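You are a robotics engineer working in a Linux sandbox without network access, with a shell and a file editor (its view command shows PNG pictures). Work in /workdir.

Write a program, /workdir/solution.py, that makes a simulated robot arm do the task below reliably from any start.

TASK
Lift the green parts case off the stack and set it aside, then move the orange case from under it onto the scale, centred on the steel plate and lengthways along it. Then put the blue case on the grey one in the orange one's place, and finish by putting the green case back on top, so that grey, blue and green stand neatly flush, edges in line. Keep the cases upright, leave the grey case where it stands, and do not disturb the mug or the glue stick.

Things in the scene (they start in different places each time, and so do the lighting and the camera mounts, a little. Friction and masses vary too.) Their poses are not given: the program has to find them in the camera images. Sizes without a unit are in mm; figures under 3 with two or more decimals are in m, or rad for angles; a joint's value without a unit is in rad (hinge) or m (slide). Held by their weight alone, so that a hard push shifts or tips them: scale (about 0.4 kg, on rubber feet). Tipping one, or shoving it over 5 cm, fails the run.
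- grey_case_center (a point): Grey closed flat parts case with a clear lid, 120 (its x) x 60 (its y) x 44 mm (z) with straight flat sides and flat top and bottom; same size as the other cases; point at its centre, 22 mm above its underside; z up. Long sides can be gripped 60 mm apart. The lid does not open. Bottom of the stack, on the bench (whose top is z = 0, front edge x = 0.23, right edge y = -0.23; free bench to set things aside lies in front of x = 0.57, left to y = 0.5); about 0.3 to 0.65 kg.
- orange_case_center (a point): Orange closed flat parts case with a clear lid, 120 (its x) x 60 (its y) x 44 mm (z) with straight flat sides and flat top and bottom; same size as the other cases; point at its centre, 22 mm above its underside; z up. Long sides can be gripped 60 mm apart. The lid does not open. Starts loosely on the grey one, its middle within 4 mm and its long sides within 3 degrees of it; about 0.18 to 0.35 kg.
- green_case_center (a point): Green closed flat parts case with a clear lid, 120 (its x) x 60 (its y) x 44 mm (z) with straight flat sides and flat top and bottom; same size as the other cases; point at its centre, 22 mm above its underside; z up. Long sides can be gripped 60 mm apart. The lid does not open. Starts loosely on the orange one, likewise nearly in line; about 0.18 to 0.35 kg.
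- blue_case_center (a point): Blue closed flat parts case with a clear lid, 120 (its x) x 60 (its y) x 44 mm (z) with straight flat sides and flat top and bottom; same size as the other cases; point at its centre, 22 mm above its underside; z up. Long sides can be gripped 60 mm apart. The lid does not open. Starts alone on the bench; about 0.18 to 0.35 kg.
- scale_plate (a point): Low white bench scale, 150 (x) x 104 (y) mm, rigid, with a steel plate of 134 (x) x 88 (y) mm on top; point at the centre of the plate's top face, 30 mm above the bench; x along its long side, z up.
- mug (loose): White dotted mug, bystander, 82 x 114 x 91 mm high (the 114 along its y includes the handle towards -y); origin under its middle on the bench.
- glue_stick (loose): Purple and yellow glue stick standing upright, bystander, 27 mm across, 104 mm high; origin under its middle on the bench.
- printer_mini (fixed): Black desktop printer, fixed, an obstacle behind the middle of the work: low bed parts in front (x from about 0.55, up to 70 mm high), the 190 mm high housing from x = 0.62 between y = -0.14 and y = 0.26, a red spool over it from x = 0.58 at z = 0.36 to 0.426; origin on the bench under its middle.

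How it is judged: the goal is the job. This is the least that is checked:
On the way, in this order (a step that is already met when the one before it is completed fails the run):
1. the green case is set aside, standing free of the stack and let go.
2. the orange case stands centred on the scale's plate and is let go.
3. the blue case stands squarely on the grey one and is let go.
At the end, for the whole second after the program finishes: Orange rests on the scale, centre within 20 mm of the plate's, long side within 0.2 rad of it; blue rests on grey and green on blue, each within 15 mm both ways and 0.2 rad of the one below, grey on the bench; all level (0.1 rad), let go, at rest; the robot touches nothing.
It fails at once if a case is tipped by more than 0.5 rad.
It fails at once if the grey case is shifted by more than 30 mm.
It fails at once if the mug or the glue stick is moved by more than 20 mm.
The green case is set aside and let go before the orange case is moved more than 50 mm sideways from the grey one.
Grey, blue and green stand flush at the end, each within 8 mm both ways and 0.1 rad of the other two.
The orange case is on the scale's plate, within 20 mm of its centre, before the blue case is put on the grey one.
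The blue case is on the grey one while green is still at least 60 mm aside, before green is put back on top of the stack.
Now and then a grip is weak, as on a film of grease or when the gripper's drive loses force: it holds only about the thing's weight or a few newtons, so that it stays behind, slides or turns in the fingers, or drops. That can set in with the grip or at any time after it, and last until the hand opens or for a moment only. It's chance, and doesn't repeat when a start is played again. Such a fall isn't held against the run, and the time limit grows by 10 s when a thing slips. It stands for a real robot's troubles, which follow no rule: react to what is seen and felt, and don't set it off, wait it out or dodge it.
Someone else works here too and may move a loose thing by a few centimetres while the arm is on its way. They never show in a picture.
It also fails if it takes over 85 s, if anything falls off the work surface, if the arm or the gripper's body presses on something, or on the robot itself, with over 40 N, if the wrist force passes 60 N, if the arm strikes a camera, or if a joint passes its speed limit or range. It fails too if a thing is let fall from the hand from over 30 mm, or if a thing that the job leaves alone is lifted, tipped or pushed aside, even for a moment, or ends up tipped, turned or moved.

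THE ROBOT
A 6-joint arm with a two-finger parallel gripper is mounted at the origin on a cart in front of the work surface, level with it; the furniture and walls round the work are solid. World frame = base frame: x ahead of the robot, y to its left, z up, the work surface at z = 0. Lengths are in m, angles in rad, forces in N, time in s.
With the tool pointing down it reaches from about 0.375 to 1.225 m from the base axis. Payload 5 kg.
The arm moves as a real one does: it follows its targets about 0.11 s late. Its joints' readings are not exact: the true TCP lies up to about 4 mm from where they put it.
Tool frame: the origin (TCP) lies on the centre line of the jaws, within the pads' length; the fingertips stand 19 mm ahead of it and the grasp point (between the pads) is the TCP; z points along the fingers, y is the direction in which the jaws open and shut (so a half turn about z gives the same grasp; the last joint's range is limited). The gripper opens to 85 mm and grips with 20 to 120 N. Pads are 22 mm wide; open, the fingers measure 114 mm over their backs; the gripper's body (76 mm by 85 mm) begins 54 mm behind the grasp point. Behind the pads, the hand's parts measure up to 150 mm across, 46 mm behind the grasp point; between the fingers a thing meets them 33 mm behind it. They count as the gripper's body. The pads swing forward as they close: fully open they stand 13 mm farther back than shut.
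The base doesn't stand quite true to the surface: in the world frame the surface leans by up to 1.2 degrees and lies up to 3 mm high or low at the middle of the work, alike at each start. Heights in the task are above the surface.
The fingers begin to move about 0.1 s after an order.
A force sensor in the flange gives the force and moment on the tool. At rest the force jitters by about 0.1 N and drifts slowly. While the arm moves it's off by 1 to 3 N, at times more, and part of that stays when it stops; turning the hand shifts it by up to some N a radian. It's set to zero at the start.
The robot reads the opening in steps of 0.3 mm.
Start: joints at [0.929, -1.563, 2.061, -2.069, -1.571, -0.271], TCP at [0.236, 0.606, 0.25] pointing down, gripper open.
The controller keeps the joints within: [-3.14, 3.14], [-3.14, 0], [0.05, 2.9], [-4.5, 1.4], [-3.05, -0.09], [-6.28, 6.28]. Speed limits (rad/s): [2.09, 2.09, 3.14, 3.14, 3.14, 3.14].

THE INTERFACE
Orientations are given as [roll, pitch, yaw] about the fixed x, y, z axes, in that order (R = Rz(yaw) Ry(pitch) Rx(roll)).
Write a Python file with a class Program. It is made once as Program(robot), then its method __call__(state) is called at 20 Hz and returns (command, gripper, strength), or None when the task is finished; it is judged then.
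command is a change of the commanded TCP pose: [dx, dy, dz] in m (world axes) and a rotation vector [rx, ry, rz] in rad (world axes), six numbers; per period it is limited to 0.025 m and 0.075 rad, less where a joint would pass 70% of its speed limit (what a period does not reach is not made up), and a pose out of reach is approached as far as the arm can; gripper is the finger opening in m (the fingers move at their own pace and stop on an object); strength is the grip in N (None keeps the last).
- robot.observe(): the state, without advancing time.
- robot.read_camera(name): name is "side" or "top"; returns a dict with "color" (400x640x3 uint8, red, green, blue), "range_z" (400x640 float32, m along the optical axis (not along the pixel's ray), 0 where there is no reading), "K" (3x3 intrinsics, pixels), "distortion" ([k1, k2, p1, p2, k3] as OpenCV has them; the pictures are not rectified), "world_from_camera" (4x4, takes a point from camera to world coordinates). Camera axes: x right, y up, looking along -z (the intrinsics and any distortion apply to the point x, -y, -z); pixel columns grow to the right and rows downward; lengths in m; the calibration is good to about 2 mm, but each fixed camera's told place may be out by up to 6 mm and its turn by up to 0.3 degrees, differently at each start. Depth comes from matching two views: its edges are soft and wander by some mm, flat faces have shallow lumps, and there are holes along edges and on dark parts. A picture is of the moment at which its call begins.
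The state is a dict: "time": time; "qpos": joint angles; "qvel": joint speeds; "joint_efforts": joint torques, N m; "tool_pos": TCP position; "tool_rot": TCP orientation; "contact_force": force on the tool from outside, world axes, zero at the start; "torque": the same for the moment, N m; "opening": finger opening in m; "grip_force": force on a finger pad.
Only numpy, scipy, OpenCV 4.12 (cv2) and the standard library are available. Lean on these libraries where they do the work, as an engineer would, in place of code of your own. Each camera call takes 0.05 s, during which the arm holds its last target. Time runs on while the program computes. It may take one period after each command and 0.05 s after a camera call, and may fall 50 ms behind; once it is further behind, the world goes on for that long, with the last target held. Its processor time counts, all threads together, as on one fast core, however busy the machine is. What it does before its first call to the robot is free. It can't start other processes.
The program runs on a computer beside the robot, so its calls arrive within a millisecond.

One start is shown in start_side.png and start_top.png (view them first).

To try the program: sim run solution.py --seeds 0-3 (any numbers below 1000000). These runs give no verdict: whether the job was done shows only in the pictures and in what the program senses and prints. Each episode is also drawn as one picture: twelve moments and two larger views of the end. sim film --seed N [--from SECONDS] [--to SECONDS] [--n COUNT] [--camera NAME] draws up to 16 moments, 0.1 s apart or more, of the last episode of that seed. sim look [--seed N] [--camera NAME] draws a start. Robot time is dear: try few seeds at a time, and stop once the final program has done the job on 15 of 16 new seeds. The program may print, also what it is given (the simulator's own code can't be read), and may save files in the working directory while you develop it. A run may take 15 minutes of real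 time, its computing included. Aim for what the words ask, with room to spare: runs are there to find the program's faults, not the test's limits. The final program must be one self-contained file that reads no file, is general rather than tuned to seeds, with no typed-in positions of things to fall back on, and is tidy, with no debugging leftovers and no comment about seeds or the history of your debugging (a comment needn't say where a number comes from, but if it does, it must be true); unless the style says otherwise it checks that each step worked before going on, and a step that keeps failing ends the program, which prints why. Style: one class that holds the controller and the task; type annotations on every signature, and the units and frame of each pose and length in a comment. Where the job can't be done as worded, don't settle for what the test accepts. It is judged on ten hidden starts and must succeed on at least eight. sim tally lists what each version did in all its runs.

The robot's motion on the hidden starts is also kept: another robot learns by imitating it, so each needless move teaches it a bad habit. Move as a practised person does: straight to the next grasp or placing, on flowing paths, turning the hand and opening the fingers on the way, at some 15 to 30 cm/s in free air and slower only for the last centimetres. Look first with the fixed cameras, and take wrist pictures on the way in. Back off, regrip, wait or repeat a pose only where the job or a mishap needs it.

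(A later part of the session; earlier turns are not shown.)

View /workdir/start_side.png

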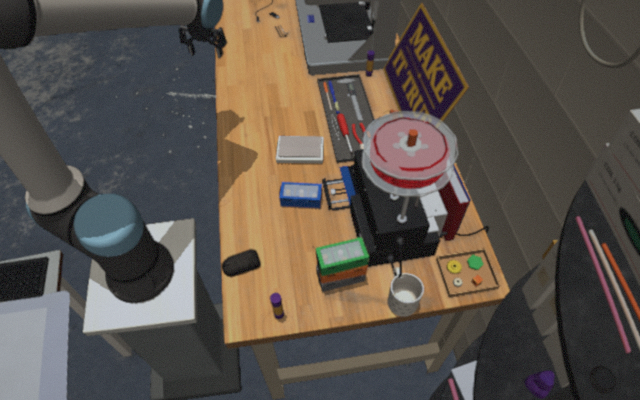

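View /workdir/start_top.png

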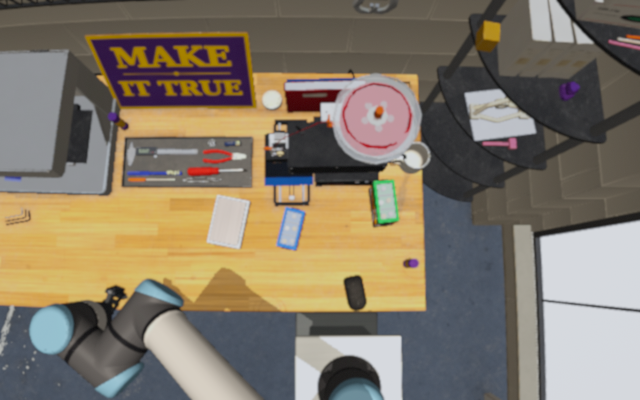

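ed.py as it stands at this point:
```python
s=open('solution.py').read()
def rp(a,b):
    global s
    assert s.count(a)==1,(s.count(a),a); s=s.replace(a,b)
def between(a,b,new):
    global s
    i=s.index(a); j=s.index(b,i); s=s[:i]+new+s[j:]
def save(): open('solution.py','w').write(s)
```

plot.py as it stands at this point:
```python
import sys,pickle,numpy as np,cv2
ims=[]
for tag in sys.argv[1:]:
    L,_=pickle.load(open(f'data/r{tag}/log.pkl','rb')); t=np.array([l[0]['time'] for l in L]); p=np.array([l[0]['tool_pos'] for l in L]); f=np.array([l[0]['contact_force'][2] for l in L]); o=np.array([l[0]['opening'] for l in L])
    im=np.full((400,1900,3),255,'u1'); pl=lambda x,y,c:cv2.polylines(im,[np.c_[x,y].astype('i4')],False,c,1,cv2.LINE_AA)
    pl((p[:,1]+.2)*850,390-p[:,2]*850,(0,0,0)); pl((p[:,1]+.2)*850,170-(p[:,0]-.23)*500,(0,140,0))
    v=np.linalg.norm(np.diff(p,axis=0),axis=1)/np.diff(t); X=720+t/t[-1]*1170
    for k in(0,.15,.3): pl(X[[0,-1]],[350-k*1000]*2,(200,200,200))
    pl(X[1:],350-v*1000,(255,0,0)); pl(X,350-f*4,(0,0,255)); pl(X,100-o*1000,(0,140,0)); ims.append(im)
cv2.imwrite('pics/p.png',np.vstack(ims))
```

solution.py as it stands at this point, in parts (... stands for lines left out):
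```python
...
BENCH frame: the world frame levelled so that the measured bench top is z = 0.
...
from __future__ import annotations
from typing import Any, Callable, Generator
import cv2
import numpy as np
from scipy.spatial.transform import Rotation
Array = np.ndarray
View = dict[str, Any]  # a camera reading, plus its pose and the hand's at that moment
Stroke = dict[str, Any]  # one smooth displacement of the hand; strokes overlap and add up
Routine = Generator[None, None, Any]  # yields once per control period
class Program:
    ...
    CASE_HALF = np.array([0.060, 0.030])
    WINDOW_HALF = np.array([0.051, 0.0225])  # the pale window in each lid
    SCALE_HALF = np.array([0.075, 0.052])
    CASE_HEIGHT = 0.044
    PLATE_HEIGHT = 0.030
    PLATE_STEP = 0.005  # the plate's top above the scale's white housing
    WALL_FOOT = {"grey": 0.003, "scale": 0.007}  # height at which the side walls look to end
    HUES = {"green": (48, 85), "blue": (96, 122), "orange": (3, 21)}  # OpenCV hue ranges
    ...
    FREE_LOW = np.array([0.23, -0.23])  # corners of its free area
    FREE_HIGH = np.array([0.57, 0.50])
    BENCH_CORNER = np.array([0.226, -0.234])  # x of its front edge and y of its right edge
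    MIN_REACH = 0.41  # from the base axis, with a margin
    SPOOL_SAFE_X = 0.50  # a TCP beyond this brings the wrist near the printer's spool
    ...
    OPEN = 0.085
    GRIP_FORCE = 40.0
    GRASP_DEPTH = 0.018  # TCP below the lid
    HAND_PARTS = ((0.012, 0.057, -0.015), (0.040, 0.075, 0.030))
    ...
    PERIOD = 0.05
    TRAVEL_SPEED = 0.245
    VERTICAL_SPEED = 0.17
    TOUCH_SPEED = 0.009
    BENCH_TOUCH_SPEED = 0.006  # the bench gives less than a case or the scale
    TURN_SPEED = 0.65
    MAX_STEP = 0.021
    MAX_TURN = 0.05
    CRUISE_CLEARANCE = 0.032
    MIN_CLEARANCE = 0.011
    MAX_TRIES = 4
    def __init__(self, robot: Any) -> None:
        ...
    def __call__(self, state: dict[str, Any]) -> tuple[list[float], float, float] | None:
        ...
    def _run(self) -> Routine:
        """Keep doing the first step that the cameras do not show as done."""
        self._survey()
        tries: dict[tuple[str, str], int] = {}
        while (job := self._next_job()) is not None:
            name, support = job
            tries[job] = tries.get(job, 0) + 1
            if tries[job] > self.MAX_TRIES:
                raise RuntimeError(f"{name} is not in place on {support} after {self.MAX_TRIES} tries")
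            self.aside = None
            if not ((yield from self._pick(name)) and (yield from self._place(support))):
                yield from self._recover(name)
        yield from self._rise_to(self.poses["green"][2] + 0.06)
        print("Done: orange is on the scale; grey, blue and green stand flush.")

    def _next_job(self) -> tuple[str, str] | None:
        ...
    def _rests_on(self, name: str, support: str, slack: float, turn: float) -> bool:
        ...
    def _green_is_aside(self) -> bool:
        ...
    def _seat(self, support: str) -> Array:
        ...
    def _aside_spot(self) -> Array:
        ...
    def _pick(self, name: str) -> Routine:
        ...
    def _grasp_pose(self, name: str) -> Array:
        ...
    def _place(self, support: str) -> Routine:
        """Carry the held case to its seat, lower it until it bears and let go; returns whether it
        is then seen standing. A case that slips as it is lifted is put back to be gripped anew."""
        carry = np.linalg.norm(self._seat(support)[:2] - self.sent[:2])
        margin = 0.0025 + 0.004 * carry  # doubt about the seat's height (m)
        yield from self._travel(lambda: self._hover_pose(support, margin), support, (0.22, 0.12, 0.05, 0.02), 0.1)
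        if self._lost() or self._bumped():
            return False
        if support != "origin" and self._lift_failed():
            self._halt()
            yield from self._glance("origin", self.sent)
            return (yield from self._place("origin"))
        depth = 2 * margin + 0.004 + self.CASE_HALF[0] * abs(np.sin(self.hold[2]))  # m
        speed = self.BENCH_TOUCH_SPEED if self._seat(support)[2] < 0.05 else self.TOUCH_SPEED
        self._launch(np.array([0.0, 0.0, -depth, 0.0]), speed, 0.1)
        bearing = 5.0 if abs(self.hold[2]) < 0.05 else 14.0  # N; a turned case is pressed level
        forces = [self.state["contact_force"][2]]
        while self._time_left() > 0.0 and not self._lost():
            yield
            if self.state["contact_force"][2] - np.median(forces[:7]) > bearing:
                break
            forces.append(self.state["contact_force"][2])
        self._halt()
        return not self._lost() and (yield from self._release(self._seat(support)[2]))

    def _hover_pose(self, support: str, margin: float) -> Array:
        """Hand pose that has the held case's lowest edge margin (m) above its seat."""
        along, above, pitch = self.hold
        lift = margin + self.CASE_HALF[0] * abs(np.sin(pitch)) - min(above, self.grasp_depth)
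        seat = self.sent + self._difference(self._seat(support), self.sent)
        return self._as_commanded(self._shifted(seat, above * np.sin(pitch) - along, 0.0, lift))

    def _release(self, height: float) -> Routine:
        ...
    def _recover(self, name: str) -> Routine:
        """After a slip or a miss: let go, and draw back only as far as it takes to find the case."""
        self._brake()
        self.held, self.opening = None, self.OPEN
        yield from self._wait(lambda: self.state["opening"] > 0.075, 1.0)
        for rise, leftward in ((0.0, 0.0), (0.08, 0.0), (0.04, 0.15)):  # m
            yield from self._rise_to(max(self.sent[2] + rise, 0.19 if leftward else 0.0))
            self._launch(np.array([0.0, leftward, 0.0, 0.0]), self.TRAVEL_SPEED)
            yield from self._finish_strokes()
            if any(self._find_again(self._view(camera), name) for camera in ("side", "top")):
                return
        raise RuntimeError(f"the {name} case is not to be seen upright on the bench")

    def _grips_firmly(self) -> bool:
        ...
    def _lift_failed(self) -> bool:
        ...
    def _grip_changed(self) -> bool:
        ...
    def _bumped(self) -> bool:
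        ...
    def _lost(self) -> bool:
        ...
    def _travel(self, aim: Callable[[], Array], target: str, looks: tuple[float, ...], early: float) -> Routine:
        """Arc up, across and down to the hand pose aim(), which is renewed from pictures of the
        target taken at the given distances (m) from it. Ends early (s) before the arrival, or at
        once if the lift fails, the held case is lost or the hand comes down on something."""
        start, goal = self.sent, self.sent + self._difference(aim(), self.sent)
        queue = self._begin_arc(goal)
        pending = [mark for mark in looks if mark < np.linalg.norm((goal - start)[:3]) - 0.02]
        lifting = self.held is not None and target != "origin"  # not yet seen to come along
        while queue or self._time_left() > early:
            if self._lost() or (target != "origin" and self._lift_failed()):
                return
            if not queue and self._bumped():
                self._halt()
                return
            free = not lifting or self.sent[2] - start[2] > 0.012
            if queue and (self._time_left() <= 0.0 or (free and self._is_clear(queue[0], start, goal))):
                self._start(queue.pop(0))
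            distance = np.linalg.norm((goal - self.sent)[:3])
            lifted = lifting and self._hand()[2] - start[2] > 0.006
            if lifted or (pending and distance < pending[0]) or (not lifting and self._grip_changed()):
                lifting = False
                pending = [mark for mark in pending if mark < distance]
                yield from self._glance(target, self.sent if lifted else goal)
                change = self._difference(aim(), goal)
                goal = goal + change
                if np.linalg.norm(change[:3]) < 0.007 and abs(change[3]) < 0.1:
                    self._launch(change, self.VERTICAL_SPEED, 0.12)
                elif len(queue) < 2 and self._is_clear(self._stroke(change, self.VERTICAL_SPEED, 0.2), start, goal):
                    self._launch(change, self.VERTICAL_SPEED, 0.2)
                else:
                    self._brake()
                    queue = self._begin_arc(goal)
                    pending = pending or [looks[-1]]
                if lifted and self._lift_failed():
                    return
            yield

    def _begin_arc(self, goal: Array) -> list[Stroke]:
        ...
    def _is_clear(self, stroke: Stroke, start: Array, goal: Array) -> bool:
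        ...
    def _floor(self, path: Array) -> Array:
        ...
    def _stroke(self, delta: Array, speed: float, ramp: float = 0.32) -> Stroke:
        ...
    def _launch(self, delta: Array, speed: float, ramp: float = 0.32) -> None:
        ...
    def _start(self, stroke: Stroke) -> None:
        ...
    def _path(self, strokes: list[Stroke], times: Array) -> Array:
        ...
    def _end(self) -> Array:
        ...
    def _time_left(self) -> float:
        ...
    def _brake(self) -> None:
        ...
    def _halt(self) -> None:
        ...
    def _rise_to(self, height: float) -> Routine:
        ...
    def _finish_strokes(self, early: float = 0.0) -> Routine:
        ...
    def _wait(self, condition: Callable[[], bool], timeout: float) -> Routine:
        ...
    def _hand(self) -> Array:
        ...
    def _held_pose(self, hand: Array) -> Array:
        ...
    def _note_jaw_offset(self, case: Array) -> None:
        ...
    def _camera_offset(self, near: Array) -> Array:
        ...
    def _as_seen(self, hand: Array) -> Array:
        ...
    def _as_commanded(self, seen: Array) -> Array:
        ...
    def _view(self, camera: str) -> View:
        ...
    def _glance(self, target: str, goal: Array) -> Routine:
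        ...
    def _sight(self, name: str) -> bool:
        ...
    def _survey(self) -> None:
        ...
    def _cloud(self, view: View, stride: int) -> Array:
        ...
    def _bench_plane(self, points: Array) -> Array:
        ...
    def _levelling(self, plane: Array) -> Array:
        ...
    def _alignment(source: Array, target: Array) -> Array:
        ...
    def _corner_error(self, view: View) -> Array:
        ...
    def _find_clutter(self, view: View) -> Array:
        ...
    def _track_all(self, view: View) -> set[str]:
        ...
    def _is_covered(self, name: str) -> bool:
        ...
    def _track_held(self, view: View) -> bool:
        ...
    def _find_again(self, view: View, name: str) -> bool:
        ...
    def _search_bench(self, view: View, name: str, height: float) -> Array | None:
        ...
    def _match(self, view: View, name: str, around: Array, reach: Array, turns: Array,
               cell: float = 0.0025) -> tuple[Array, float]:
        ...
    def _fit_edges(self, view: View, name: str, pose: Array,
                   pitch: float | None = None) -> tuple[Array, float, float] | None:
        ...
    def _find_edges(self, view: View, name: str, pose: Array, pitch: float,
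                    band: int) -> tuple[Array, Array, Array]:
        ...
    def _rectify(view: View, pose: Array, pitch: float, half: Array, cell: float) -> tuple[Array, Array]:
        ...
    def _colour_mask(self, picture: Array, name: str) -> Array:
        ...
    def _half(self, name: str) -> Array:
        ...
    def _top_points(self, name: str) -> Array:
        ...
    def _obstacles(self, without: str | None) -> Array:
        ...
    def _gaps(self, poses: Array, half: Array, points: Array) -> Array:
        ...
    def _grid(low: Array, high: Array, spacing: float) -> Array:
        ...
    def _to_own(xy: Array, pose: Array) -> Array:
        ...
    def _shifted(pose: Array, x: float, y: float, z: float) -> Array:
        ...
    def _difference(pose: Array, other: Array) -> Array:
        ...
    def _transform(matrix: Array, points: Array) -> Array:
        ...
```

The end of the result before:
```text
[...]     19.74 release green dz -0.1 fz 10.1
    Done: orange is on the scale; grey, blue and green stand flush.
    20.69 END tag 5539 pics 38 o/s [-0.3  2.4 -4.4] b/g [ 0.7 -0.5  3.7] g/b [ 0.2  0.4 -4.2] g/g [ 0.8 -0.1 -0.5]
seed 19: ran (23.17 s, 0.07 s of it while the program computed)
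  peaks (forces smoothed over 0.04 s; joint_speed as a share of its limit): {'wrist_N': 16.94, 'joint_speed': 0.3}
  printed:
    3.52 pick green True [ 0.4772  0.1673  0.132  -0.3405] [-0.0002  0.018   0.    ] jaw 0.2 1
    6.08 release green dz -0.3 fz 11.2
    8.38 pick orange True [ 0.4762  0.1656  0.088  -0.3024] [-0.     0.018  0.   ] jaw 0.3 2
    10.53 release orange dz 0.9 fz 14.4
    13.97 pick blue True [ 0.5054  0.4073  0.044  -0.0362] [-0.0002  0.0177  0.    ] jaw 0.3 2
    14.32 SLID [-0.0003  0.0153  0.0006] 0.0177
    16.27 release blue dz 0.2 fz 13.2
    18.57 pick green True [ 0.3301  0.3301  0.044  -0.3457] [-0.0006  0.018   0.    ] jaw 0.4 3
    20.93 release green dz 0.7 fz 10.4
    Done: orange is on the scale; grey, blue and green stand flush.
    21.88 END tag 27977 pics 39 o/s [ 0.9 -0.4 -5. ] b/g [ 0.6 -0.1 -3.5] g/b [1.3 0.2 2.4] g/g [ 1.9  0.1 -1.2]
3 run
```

```bash
cd /workdir; cat > e6.py <<'E'
from ed import *
rp('''            self._halt()
            yield from self._glance("origin", self.sent)
            return (yield from self._place("origin"))
''','''            return (yield from self._put_back())
''')
rp("    def _hover_pose(",'''    def _put_back(self) -> Routine:
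        """Leave the held case where it was picked up; returns whether it is then seen standing."""
        print(f"The {self.held} case slips as it is lifted: gripping it anew.")
        self._halt()
        yield from self._glance("origin", self.sent)
        height = self._seat("origin")[2]
        if self._held_pose(self._hand())[2] < height + 0.003:  # it has stayed behind
            return (yield from self._release(height))
        return (yield from self._place("origin"))

    def _hover_pose(''')
rp('''        self._brake()
        self.held, self.opening = None, self.OPEN
''','''        print(f"The {name} case is not where it should be: looking for it.")
        self._brake()
        self.held, self.opening = None, self.OPEN
''')
rp('''        print("Done: orange is on the scale; grey, blue and green stand flush.")
''','''        errors = {f"{name} on {base}": self._difference(self.poses[name], self.poses[base])
                  for name, base in (("orange", "scale"), ("blue", "grey"), ("green", "blue"))}
        print("Done:", "; ".join(f"{pair} within {1000 * np.hypot(*error[:2]):.1f} mm, {abs(error[3]):.3f} rad"
                                 for pair, error in errors.items()))
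''')
save()
E
python3 e6.py; python3 plot.py 80140 5539 27977; awk 'length>120{print FILENAME": "FNR}' solution.py; sed -n 1,400p solution.py
```

View /workdir/pics/p.png

```text
"""Restack parts cases: green aside, orange onto the scale, blue onto grey, green on top.

Units are m, rad, N and s throughout. Unless a comment says otherwise, positions are in the
BENCH frame: the world frame levelled so that the measured bench top is z = 0.
A "pose" is [x, y, z, yaw] (m, rad, bench frame): for a thing, the centre of its top face and
the heading of its long side; for the hand, the TCP and the heading of the tool's x axis.
A thing's OWN frame has its origin at that pose, x along the long side and z up.
"""
from __future__ import annotations

from typing import Any, Callable, Generator

import cv2
import numpy as np
from scipy.spatial.transform import Rotation

Array = np.ndarray
View = dict[str, Any]  # a camera reading, plus its pose and the hand's at that moment
Stroke = dict[str, Any]  # one smooth displacement of the hand; strokes overlap and add up
Routine = Generator[None, None, Any]  # yields once per control period


class Program:
    """Perception, motion and task logic."""

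    # Things. Half sizes are [x, y] in m in the thing's own frame; heights are in m.
    CASE_HALF = np.array([0.060, 0.030])
    WINDOW_HALF = np.array([0.051, 0.0225])  # the pale window in each lid
    SCALE_HALF = np.array([0.075, 0.052])
    CASE_HEIGHT = 0.044
    PLATE_HEIGHT = 0.030
    PLATE_STEP = 0.005  # the plate's top above the scale's white housing
    WALL_FOOT = {"grey": 0.003, "scale": 0.007}  # height at which the side walls look to end
    HUES = {"green": (48, 85), "blue": (96, 122), "orange": (3, 21)}  # OpenCV hue ranges

    # The fixed bench (m, bench frame).
    FREE_LOW = np.array([0.23, -0.23])  # corners of its free area
    FREE_HIGH = np.array([0.57, 0.50])
    BENCH_CORNER = np.array([0.226, -0.234])  # x of its front edge and y of its right edge
    MIN_REACH = 0.41  # from the base axis, with a margin
    SPOOL_SAFE_X = 0.50  # a TCP beyond this brings the wrist near the printer's spool

    # Hand (m, N). A part is (half x, half y, underside above the TCP), along the hand's axes.
    OPEN = 0.085
    GRIP_FORCE = 40.0
    GRASP_DEPTH = 0.018  # TCP below the lid
    HAND_PARTS = ((0.012, 0.057, -0.015), (0.040, 0.075, 0.030))

    # Motion (s, m/s, rad/s, m, rad).
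    PERIOD = 0.05
    TRAVEL_SPEED = 0.245
    VERTICAL_SPEED = 0.17
    TOUCH_SPEED = 0.009
    BENCH_TOUCH_SPEED = 0.006  # the bench gives less than a case or the scale
    TURN_SPEED = 0.65
    MAX_STEP = 0.021
    MAX_TURN = 0.05
    CRUISE_CLEARANCE = 0.032
    MIN_CLEARANCE = 0.011
    MAX_TRIES = 4

    def __init__(self, robot: Any) -> None:
        cv2.setNumThreads(1)
        self.robot = robot
        self.state: dict[str, Any] = robot.observe()
        self.pictured = self.state  # the state when the last picture was taken
        self.bench_from_world = np.eye(4)  # 4x4, m
        self.cameras: dict[str, Array] = {}  # bench from camera (OpenCV axes), 4x4, m
        self.poses: dict[str, Array] = {}  # latest pose of each thing
        self.evidence: dict[str, float] = {}  # weight of the sightings behind each pose
        self.clutter = np.empty((0, 3))  # tops of everything else (m, bench frame)
        self.jaw_sightings: list[Array] = []  # [x, y (m), jaw axis x, y, offset along it (m)]
        self.aside: Array | None = None  # pose chosen for the green case on the bench
        self.held: str | None = None
        self.hold = np.zeros(3)  # held lid from the TCP: [along (m), above (m), pitch (rad)]
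        self.grasp_depth = self.GRASP_DEPTH  # lid above the TCP when the jaws shut (m)
        self.opening = self.OPEN  # commanded (m)
        self.strokes: list[Stroke] = []
        self.anchor = np.zeros(4)  # hand pose that the strokes are added to
        self.sent = np.zeros(4)  # hand pose commanded so far
        self.clock = 0.0  # stroke time of self.sent (s)
        self.advance = self.PERIOD  # stroke time that the next command covers (s)
        self.task = self._run()

    def __call__(self, state: dict[str, Any]) -> tuple[list[float], float, float] | None:
        """One period: (TCP step in m and rad, world axes; opening in m; grip in N)."""
        self.state = state
        self.advance = self.PERIOD
        try:
            next(self.task)
        except StopIteration:
            return None
        except RuntimeError as reason:
            print(f"Stopped: {reason}")
            return None
        self.clock += self.advance
        step = self._path(self.strokes, np.array([self.clock]))[0] - self.sent
        step /= max(1.0, np.linalg.norm(step[:3]) / self.MAX_STEP, abs(step[3]) / self.MAX_TURN)
        self.sent = self.sent + step
        shift = self.bench_from_world[:3, :3].T @ step[:3]
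        return [*shift, 0.0, 0.0, step[3]], self.opening, self.GRIP_FORCE

    # ------------------------------------------------------------------ task

    def _run(self) -> Routine:
        """Keep doing the first step that the cameras do not show as done."""
        self._survey()
        tries: dict[tuple[str, str], int] = {}
        while (job := self._next_job()) is not None:
            name, support = job
            tries[job] = tries.get(job, 0) + 1
            if tries[job] > self.MAX_TRIES:
                raise RuntimeError(f"{name} is not in place on {support} after {self.MAX_TRIES} tries")
            self.aside = None
            if not ((yield from self._pick(name)) and (yield from self._place(support))):
                yield from self._recover(name)
        yield from self._rise_to(self.poses["green"][2] + 0.06)
        errors = {f"{name} on {base}": self._difference(self.poses[name], self.poses[base])
                  for name, base in (("orange", "scale"), ("blue", "grey"), ("green", "blue"))}
        print("Done:", "; ".join(f"{pair} within {1000 * np.hypot(*error[:2]):.1f} mm, {abs(error[3]):.3f} rad"
                                 for pair, error in errors.items()))

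    def _next_job(self) -> tuple[str, str] | None:
        """The (case, support) to deal with next, or None when all are in place."""
        blue_done = self._rests_on("blue", "grey", 0.005, 0.05)
        if not blue_done and not self._green_is_aside():
            return "green", "bench"
        if not self._rests_on("orange", "scale", 0.010, 0.10):
            return "orange", "scale"
        if not blue_done:
            return "blue", "grey"
        if not self._rests_on("green", "blue", 0.005, 0.05):
            return "green", "blue"
        return None

    def _rests_on(self, name: str, support: str, slack: float, turn: float) -> bool:
        """Whether a case is at its seat, within slack (m) both ways and turn (rad)."""
        pose, seat = self.poses[name], self._seat(support)
        error = self._difference(pose, seat)
        return bool(np.abs(self._to_own(pose[:2], seat)).max() < slack
                    and abs(error[2]) < 0.008 and abs(error[3]) < turn)

    def _green_is_aside(self) -> bool:
        """Whether green stands on the bench with at least 60 mm between it and the stack."""
        green = self.poses["green"]
        gap = self._gaps(green[None], self.CASE_HALF, self._top_points("grey")).min()
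        return bool(green[2] < self.CASE_HEIGHT + 0.005 and gap > 0.060)

    def _seat(self, support: str) -> Array:
        """The pose that a case should have on the support; "origin" is where it was picked up."""
        if support == "origin":
            return self.poses[self.held]
        if support == "bench":
            return self._aside_spot()
        seat = self.poses[support] + [0.0, 0.0, self.CASE_HEIGHT, 0.0]
        if support == "blue":  # the top case has to be flush with both below it
            seat += self._difference(self.poses["grey"], seat) * [0.5, 0.5, 0.0, 0.5]
        return seat

    def _aside_spot(self) -> Array:
        """A free pose on the bench near the stack; it is kept for as long as it stays free."""
        others = self._obstacles("green")
        hand_half = np.array([0.060, 0.060])  # case and open fingers (m, own frame)
        if self.aside is not None and self._gaps(self.aside[None], hand_half, others).min() > 0.015:
            return self.aside
        stack = self.poses["grey"]
        xy = self._grid(self.FREE_LOW + [0.10, 0.07], self.FREE_HIGH - 0.07, 0.0125)
        xy = xy[np.linalg.norm(xy, axis=1) > self.MIN_REACH]
        spots = np.c_[xy, np.tile([self.CASE_HEIGHT, stack[3]], (len(xy), 1))]
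        room = np.minimum(self._gaps(spots, hand_half, others).min(axis=1),
                          self._gaps(spots, self.CASE_HALF, self._top_points("grey")).min(axis=1) - 0.052)
        cost = np.linalg.norm(xy - stack[:2], axis=1) + 10.0 * np.maximum(0.028 - room, 0.0)
        cost += 0.7 * xy[:, 0]  # in front, the other cases need not be carried over it
        cost += np.maximum(xy[:, 1] - 0.28, 0.0)  # far left, the wrist hides it from the side camera
        cost[room < 0.022] = np.inf
        if not np.isfinite(cost.min()):
            raise RuntimeError("there is no free place on the bench for the green case")
        self.aside = spots[cost.argmin()]
        return self.aside

    def _pick(self, name: str) -> Routine:
        """Go to a case and shut the jaws on its long sides; returns whether it is gripped."""
        yield from self._travel(lambda: self._grasp_pose(name), name, (0.22, 0.12, 0.065), 0.05)
        if self._bumped():
            return False
        self.opening = 0.0
        yield from self._wait(lambda: self._grips_firmly() or self.state["opening"] < 0.054, 0.7)
        if not self._grips_firmly():
            return False
        self.evidence[name] = 0.0  # the jaws have centred it
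        if self._sight(name):
            self._note_jaw_offset(self.poses[name])
        hand = self._as_seen(self._hand())
        self.held = name
        self.grasp_depth = self.poses[name][2] - hand[2]
        self.hold = np.array([self._to_own(self.poses[name][:2], hand)[0], self.grasp_depth, 0.0])
        return True

    def _grasp_pose(self, name: str) -> Array:
        """Hand pose for gripping a case. Narrows the jaws or leaves its middle if it is hemmed in."""
        case = self.poses[name]
        others = self._obstacles(name)
        others = others[others[:, 2] > case[2] - self.CASE_HEIGHT + 0.008]
        for along in (0.0, -0.015, 0.015, -0.03, 0.03):  # m, the case's own x
            grasp = self._shifted(case, along, 0.0, -self.GRASP_DEPTH)
            for opening in (self.OPEN, 0.076, 0.068):
                fingers_half = np.array([0.012, opening / 2 + 0.0145])  # m, hand's axes
                if self._gaps(grasp[None], fingers_half, others).min(initial=1.0) > 0.003:
                    self.opening = opening
                    return self._as_commanded(grasp)
        raise RuntimeError(f"there is no room for the fingers beside the {name} case")

    def _place(self, support: str) -> Routine:
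        """Carry the held case to its seat, lower it until it bears and let go; returns whether it
        is then seen standing. A case that slips as it is lifted is put back to be gripped anew."""
        carry = np.linalg.norm(self._seat(support)[:2] - self.sent[:2])
        margin = 0.0025 + 0.004 * carry  # doubt about the seat's height (m)
        yield from self._travel(lambda: self._hover_pose(support, margin), support, (0.22, 0.12, 0.05, 0.02), 0.1)
        if self._lost() or self._bumped():
            return False
        if support != "origin" and self._lift_failed():
            return (yield from self._put_back())
        depth = 2 * margin + 0.004 + self.CASE_HALF[0] * abs(np.sin(self.hold[2]))  # m
        speed = self.BENCH_TOUCH_SPEED if self._seat(support)[2] < 0.05 else self.TOUCH_SPEED
        self._launch(np.array([0.0, 0.0, -depth, 0.0]), speed, 0.1)
        bearing = 5.0 if abs(self.hold[2]) < 0.05 else 14.0  # N; a turned case is pressed level
        forces = [self.state["contact_force"][2]]
        while self._time_left() > 0.0 and not self._lost():
            yield
            if self.state["contact_force"][2] - np.median(forces[:7]) > bearing:
                break
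            forces.append(self.state["contact_force"][2])
        self._halt()
        return not self._lost() and (yield from self._release(self._seat(support)[2]))

    def _put_back(self) -> Routine:
        """Leave the held case where it was picked up; returns whether it is then seen standing."""
        print(f"The {self.held} case slips as it is lifted: gripping it anew.")
        self._halt()
        yield from self._glance("origin", self.sent)
        height = self._seat("origin")[2]
        if self._held_pose(self._hand())[2] < height + 0.003:  # it has stayed behind
            return (yield from self._release(height))
        return (yield from self._place("origin"))

    def _hover_pose(self, support: str, margin: float) -> Array:
        """Hand pose that has the held case's lowest edge margin (m) above its seat."""
        along, above, pitch = self.hold
        lift = margin + self.CASE_HALF[0] * abs(np.sin(pitch)) - min(above, self.grasp_depth)
        seat = self.sent + self._difference(self._seat(support), self.sent)
        return self._as_commanded(self._shifted(seat, above * np.sin(pitch) - along, 0.0, lift))

    def _release(self, height: float) -> Routine:
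        """Let go of the case, whose lid is at height (m); returns whether it is then seen."""
        name = self.held
        self.poses[name], self.evidence[name] = self._held_pose(self._hand()), 0.0
        self.poses[name][2] = height
        self.held, self.opening = None, self.OPEN
        yield from self._wait(lambda: self.state["opening"] > 0.063, 1.0)
        return self._sight(name)

    def _recover(self, name: str) -> Routine:
        """After a slip or a miss: let go, and draw back only as far as it takes to find the case."""
        print(f"The {name} case is not where it should be: looking for it.")
        self._brake()
        self.held, self.opening = None, self.OPEN
        yield from self._wait(lambda: self.state["opening"] > 0.075, 1.0)
        for rise, leftward in ((0.0, 0.0), (0.08, 0.0), (0.04, 0.15)):  # m
            yield from self._rise_to(max(self.sent[2] + rise, 0.19 if leftward else 0.0))
            self._launch(np.array([0.0, leftward, 0.0, 0.0]), self.TRAVEL_SPEED)
            yield from self._finish_strokes()
            if any(self._find_again(self._view(camera), name) for camera in ("side", "top")):
                return
        raise RuntimeError(f"the {name} case is not to be seen upright on the bench")

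    def _grips_firmly(self) -> bool:
        """Whether the jaws press on something as wide as a case."""
        return (self.state["grip_force"] > 0.6 * self.GRIP_FORCE
                and abs(self.state["opening"] - 2 * self.CASE_HALF[1]) < 0.003)

    def _lift_failed(self) -> bool:
        """Whether the grip is weak or the held case has slid while still over where it stood."""
        if self.held is None or (self._grips_firmly() and self.grasp_depth - self.hold[1] < 0.006):
            return False
        return bool(np.linalg.norm((self._held_pose(self._hand()) - self.poses[self.held])[:2]) < 0.015)

    def _grip_changed(self) -> bool:
        """Whether the grip feels different than when the last picture was taken."""
        return self.held is not None and (abs(self.state["grip_force"] - self.pictured["grip_force"]) > 8.0
                                          or abs(self.state["opening"] - self.pictured["opening"]) > 0.0007)

    def _bumped(self) -> bool:
        """Whether something pushes up on the hand or its load."""
        return self.state["contact_force"][2] > 12.0  # N

    def _lost(self) -> bool:
        """Whether the jaws have shut past the width of the case they should hold."""
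        return self.held is not None and self.state["opening"] < 0.054

    # ------------------------------------------------------------------ motion

    def _travel(self, aim: Callable[[], Array], target: str, looks: tuple[float, ...], early: float) -> Routine:
        """Arc up, across and down to the hand pose aim(), which is renewed from pictures of the
        target taken at the given distances (m) from it. Ends early (s) before the arrival, or at
        once if the lift fails, the held case is lost or the hand comes down on something."""
        start, goal = self.sent, self.sent + self._difference(aim(), self.sent)
        queue = self._begin_arc(goal)
        pending = [mark for mark in looks if mark < np.linalg.norm((goal - start)[:3]) - 0.02]
        lifting = self.held is not None and target != "origin"  # not yet seen to come along
        while queue or self._time_left() > early:
            if self._lost() or (target != "origin" and self._lift_failed()):
                return
            if not queue and self._bumped():
                self._halt()
                return
            free = not lifting or self.sent[2] - start[2] > 0.012
            if queue and (self._time_left() <= 0.0 or (free and self._is_clear(queue[0], start, goal))):
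                self._start(queue.pop(0))
            distance = np.linalg.norm((goal - self.sent)[:3])
            lifted = lifting and self._hand()[2] - start[2] > 0.006
            if lifted or (pending and distance < pending[0]) or (not lifting and self._grip_changed()):
                lifting = False
                pending = [mark for mark in pending if mark < distance]
                yield from self._glance(target, self.sent if lifted else goal)
                change = self._difference(aim(), goal)
                goal = goal + change
                if np.linalg.norm(change[:3]) < 0.007 and abs(change[3]) < 0.1:
                    self._launch(change, self.VERTICAL_SPEED, 0.12)
                elif len(queue) < 2 and self._is_clear(self._stroke(change, self.VERTICAL_SPEED, 0.2), start, goal):
                    self._launch(change, self.VERTICAL_SPEED, 0.2)
                else:
                    self._brake()
                    queue = self._begin_arc(goal)
                    pending = pending or [looks[-1]]
                if lifted and self._lift_failed():
                    return
            yield

    def _begin_arc(self, goal: Array) -> list[Stroke]:
        """Start rising for a trip to the goal pose; returns the strokes across and down."""
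        start = self._end()
        across = self._stroke((goal - start) * [1.0, 1.0, 0.0, 1.0], self.TRAVEL_SPEED)
        overreach = max(start[0], goal[0]) - self.SPOOL_SAFE_X
        across["bow"][0] = -np.clip(1.5 * overreach, 0.0, 0.15 * abs(goal[1] - start[1]))
        share = np.linspace(0.0, 1.0, 40)[:, None]
        route = start + share * across["delta"] + 4 * share * (1 - share) * across["bow"]
        cruise = max(self._floor(route).max() + self.CRUISE_CLEARANCE, start[2], goal[2])
        nudge = np.abs(np.r_[self._to_own(goal[:2], start), goal[3] - start[3]])  # m, m, rad
        if np.all(nudge < [0.03, 0.02 if self.held else 0.007, 0.1]):  # too near to need an arc
            cruise = max(start[2], goal[2])
        self._launch(np.array([0.0, 0.0, cruise - start[2], 0.0]), self.VERTICAL_SPEED, 0.25)
        down = self._stroke(np.array([0.0, 0.0, goal[2] - cruise, 0.0]), self.VERTICAL_SPEED, 0.38)
        return [across, down]

    def _is_clear(self, stroke: Stroke, start: Array, goal: Array) -> bool:
        """Whether the stroke can begin now without grazing anything between the two hand poses."""
        strokes = self.strokes + [{**stroke, "start": self.clock}]
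        horizon = max(self._time_left(), stroke["span"] + stroke["ramp"])
        path = self._path(strokes, self.clock + np.arange(0.0, horizon, self.PERIOD))
        lever = [1.0, 1.0, 0.0, 0.04]  # a turn counts by what it sweeps at 0.04 m
        path = path[(np.linalg.norm((path - start) * lever, axis=1) > 0.003)
                    & (np.linalg.norm((path - goal) * lever, axis=1) > 0.002)]
        return bool(np.all(path[:, 2] > self._floor(path) + self.MIN_CLEARANCE))

    def _floor(self, path: Array) -> Array:
        """For each hand pose, the TCP height (m) at which hand or load would touch something."""
        points = self._obstacles(self.held)
        points[:, :2] -= self._camera_offset(self.sent)[:2]
        parts = list(self.HAND_PARTS)
        if self.held:
            along, above, pitch = self.hold
            underside = above - self.CASE_HEIGHT - self.CASE_HALF[0] * abs(np.sin(pitch))
            parts.append((self.CASE_HALF[0] + abs(along), self.CASE_HALF[1], underside))
        spread = np.abs(self._to_own(points[:, :2], path[:, None])) - 0.015  # less a side margin (m)
        return np.max([np.where((spread[..., 0] < x) & (spread[..., 1] < y), points[:, 2], 0.0).max(axis=1) - z
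                       for x, y, z in parts], axis=0)

    def _stroke(self, delta: Array, speed: float, ramp: float = 0.32) -> Stroke:
        """A change of hand pose at a top speed (m/s) that is reached and shed over ramp (s)."""
        ramp = min(ramp, 0.08 + 2.0 * np.sqrt(np.linalg.norm(delta * [1.0, 1.0, 1.0, 0.1])))  # brief if small
        span = max(np.linalg.norm(delta[:3]) / speed, abs(delta[3]) / self.TURN_SPEED, ramp)
        return {"delta": delta, "bow": np.zeros(4), "span": span, "ramp": ramp, "start": self.clock}

    def _launch(self, delta: Array, speed: float, ramp: float = 0.32) -> None:
        """Make a stroke (speed in m/s, ramp in s) and begin it."""
        self._start(self._stroke(delta, speed, ramp))

    def _start(self, stroke: Stroke) -> None:
        """Begin a stroke now, on top of those under way."""
        if np.abs(stroke["delta"]).max() > 1e-5:
            self.strokes.append({**stroke, "start": self.clock})

    def _path(self, strokes: list[Stroke], times: Array) -> Array:
        """Hand poses at the given stroke times (s). Speed rises and falls as a half cosine."""
        path = np.tile(self.anchor, (len(times), 1))
        for stroke in strokes:
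            ramp, span = stroke["ramp"], stroke["span"]
            since = times - stroke["start"] - np.array([[0.0], [span]])
            easing = np.clip(since, 0.0, ramp)
            run = (easing - ramp / np.pi * np.sin(np.pi * easing / ramp)) / 2 + np.maximum(since - ramp, 0.0)
```

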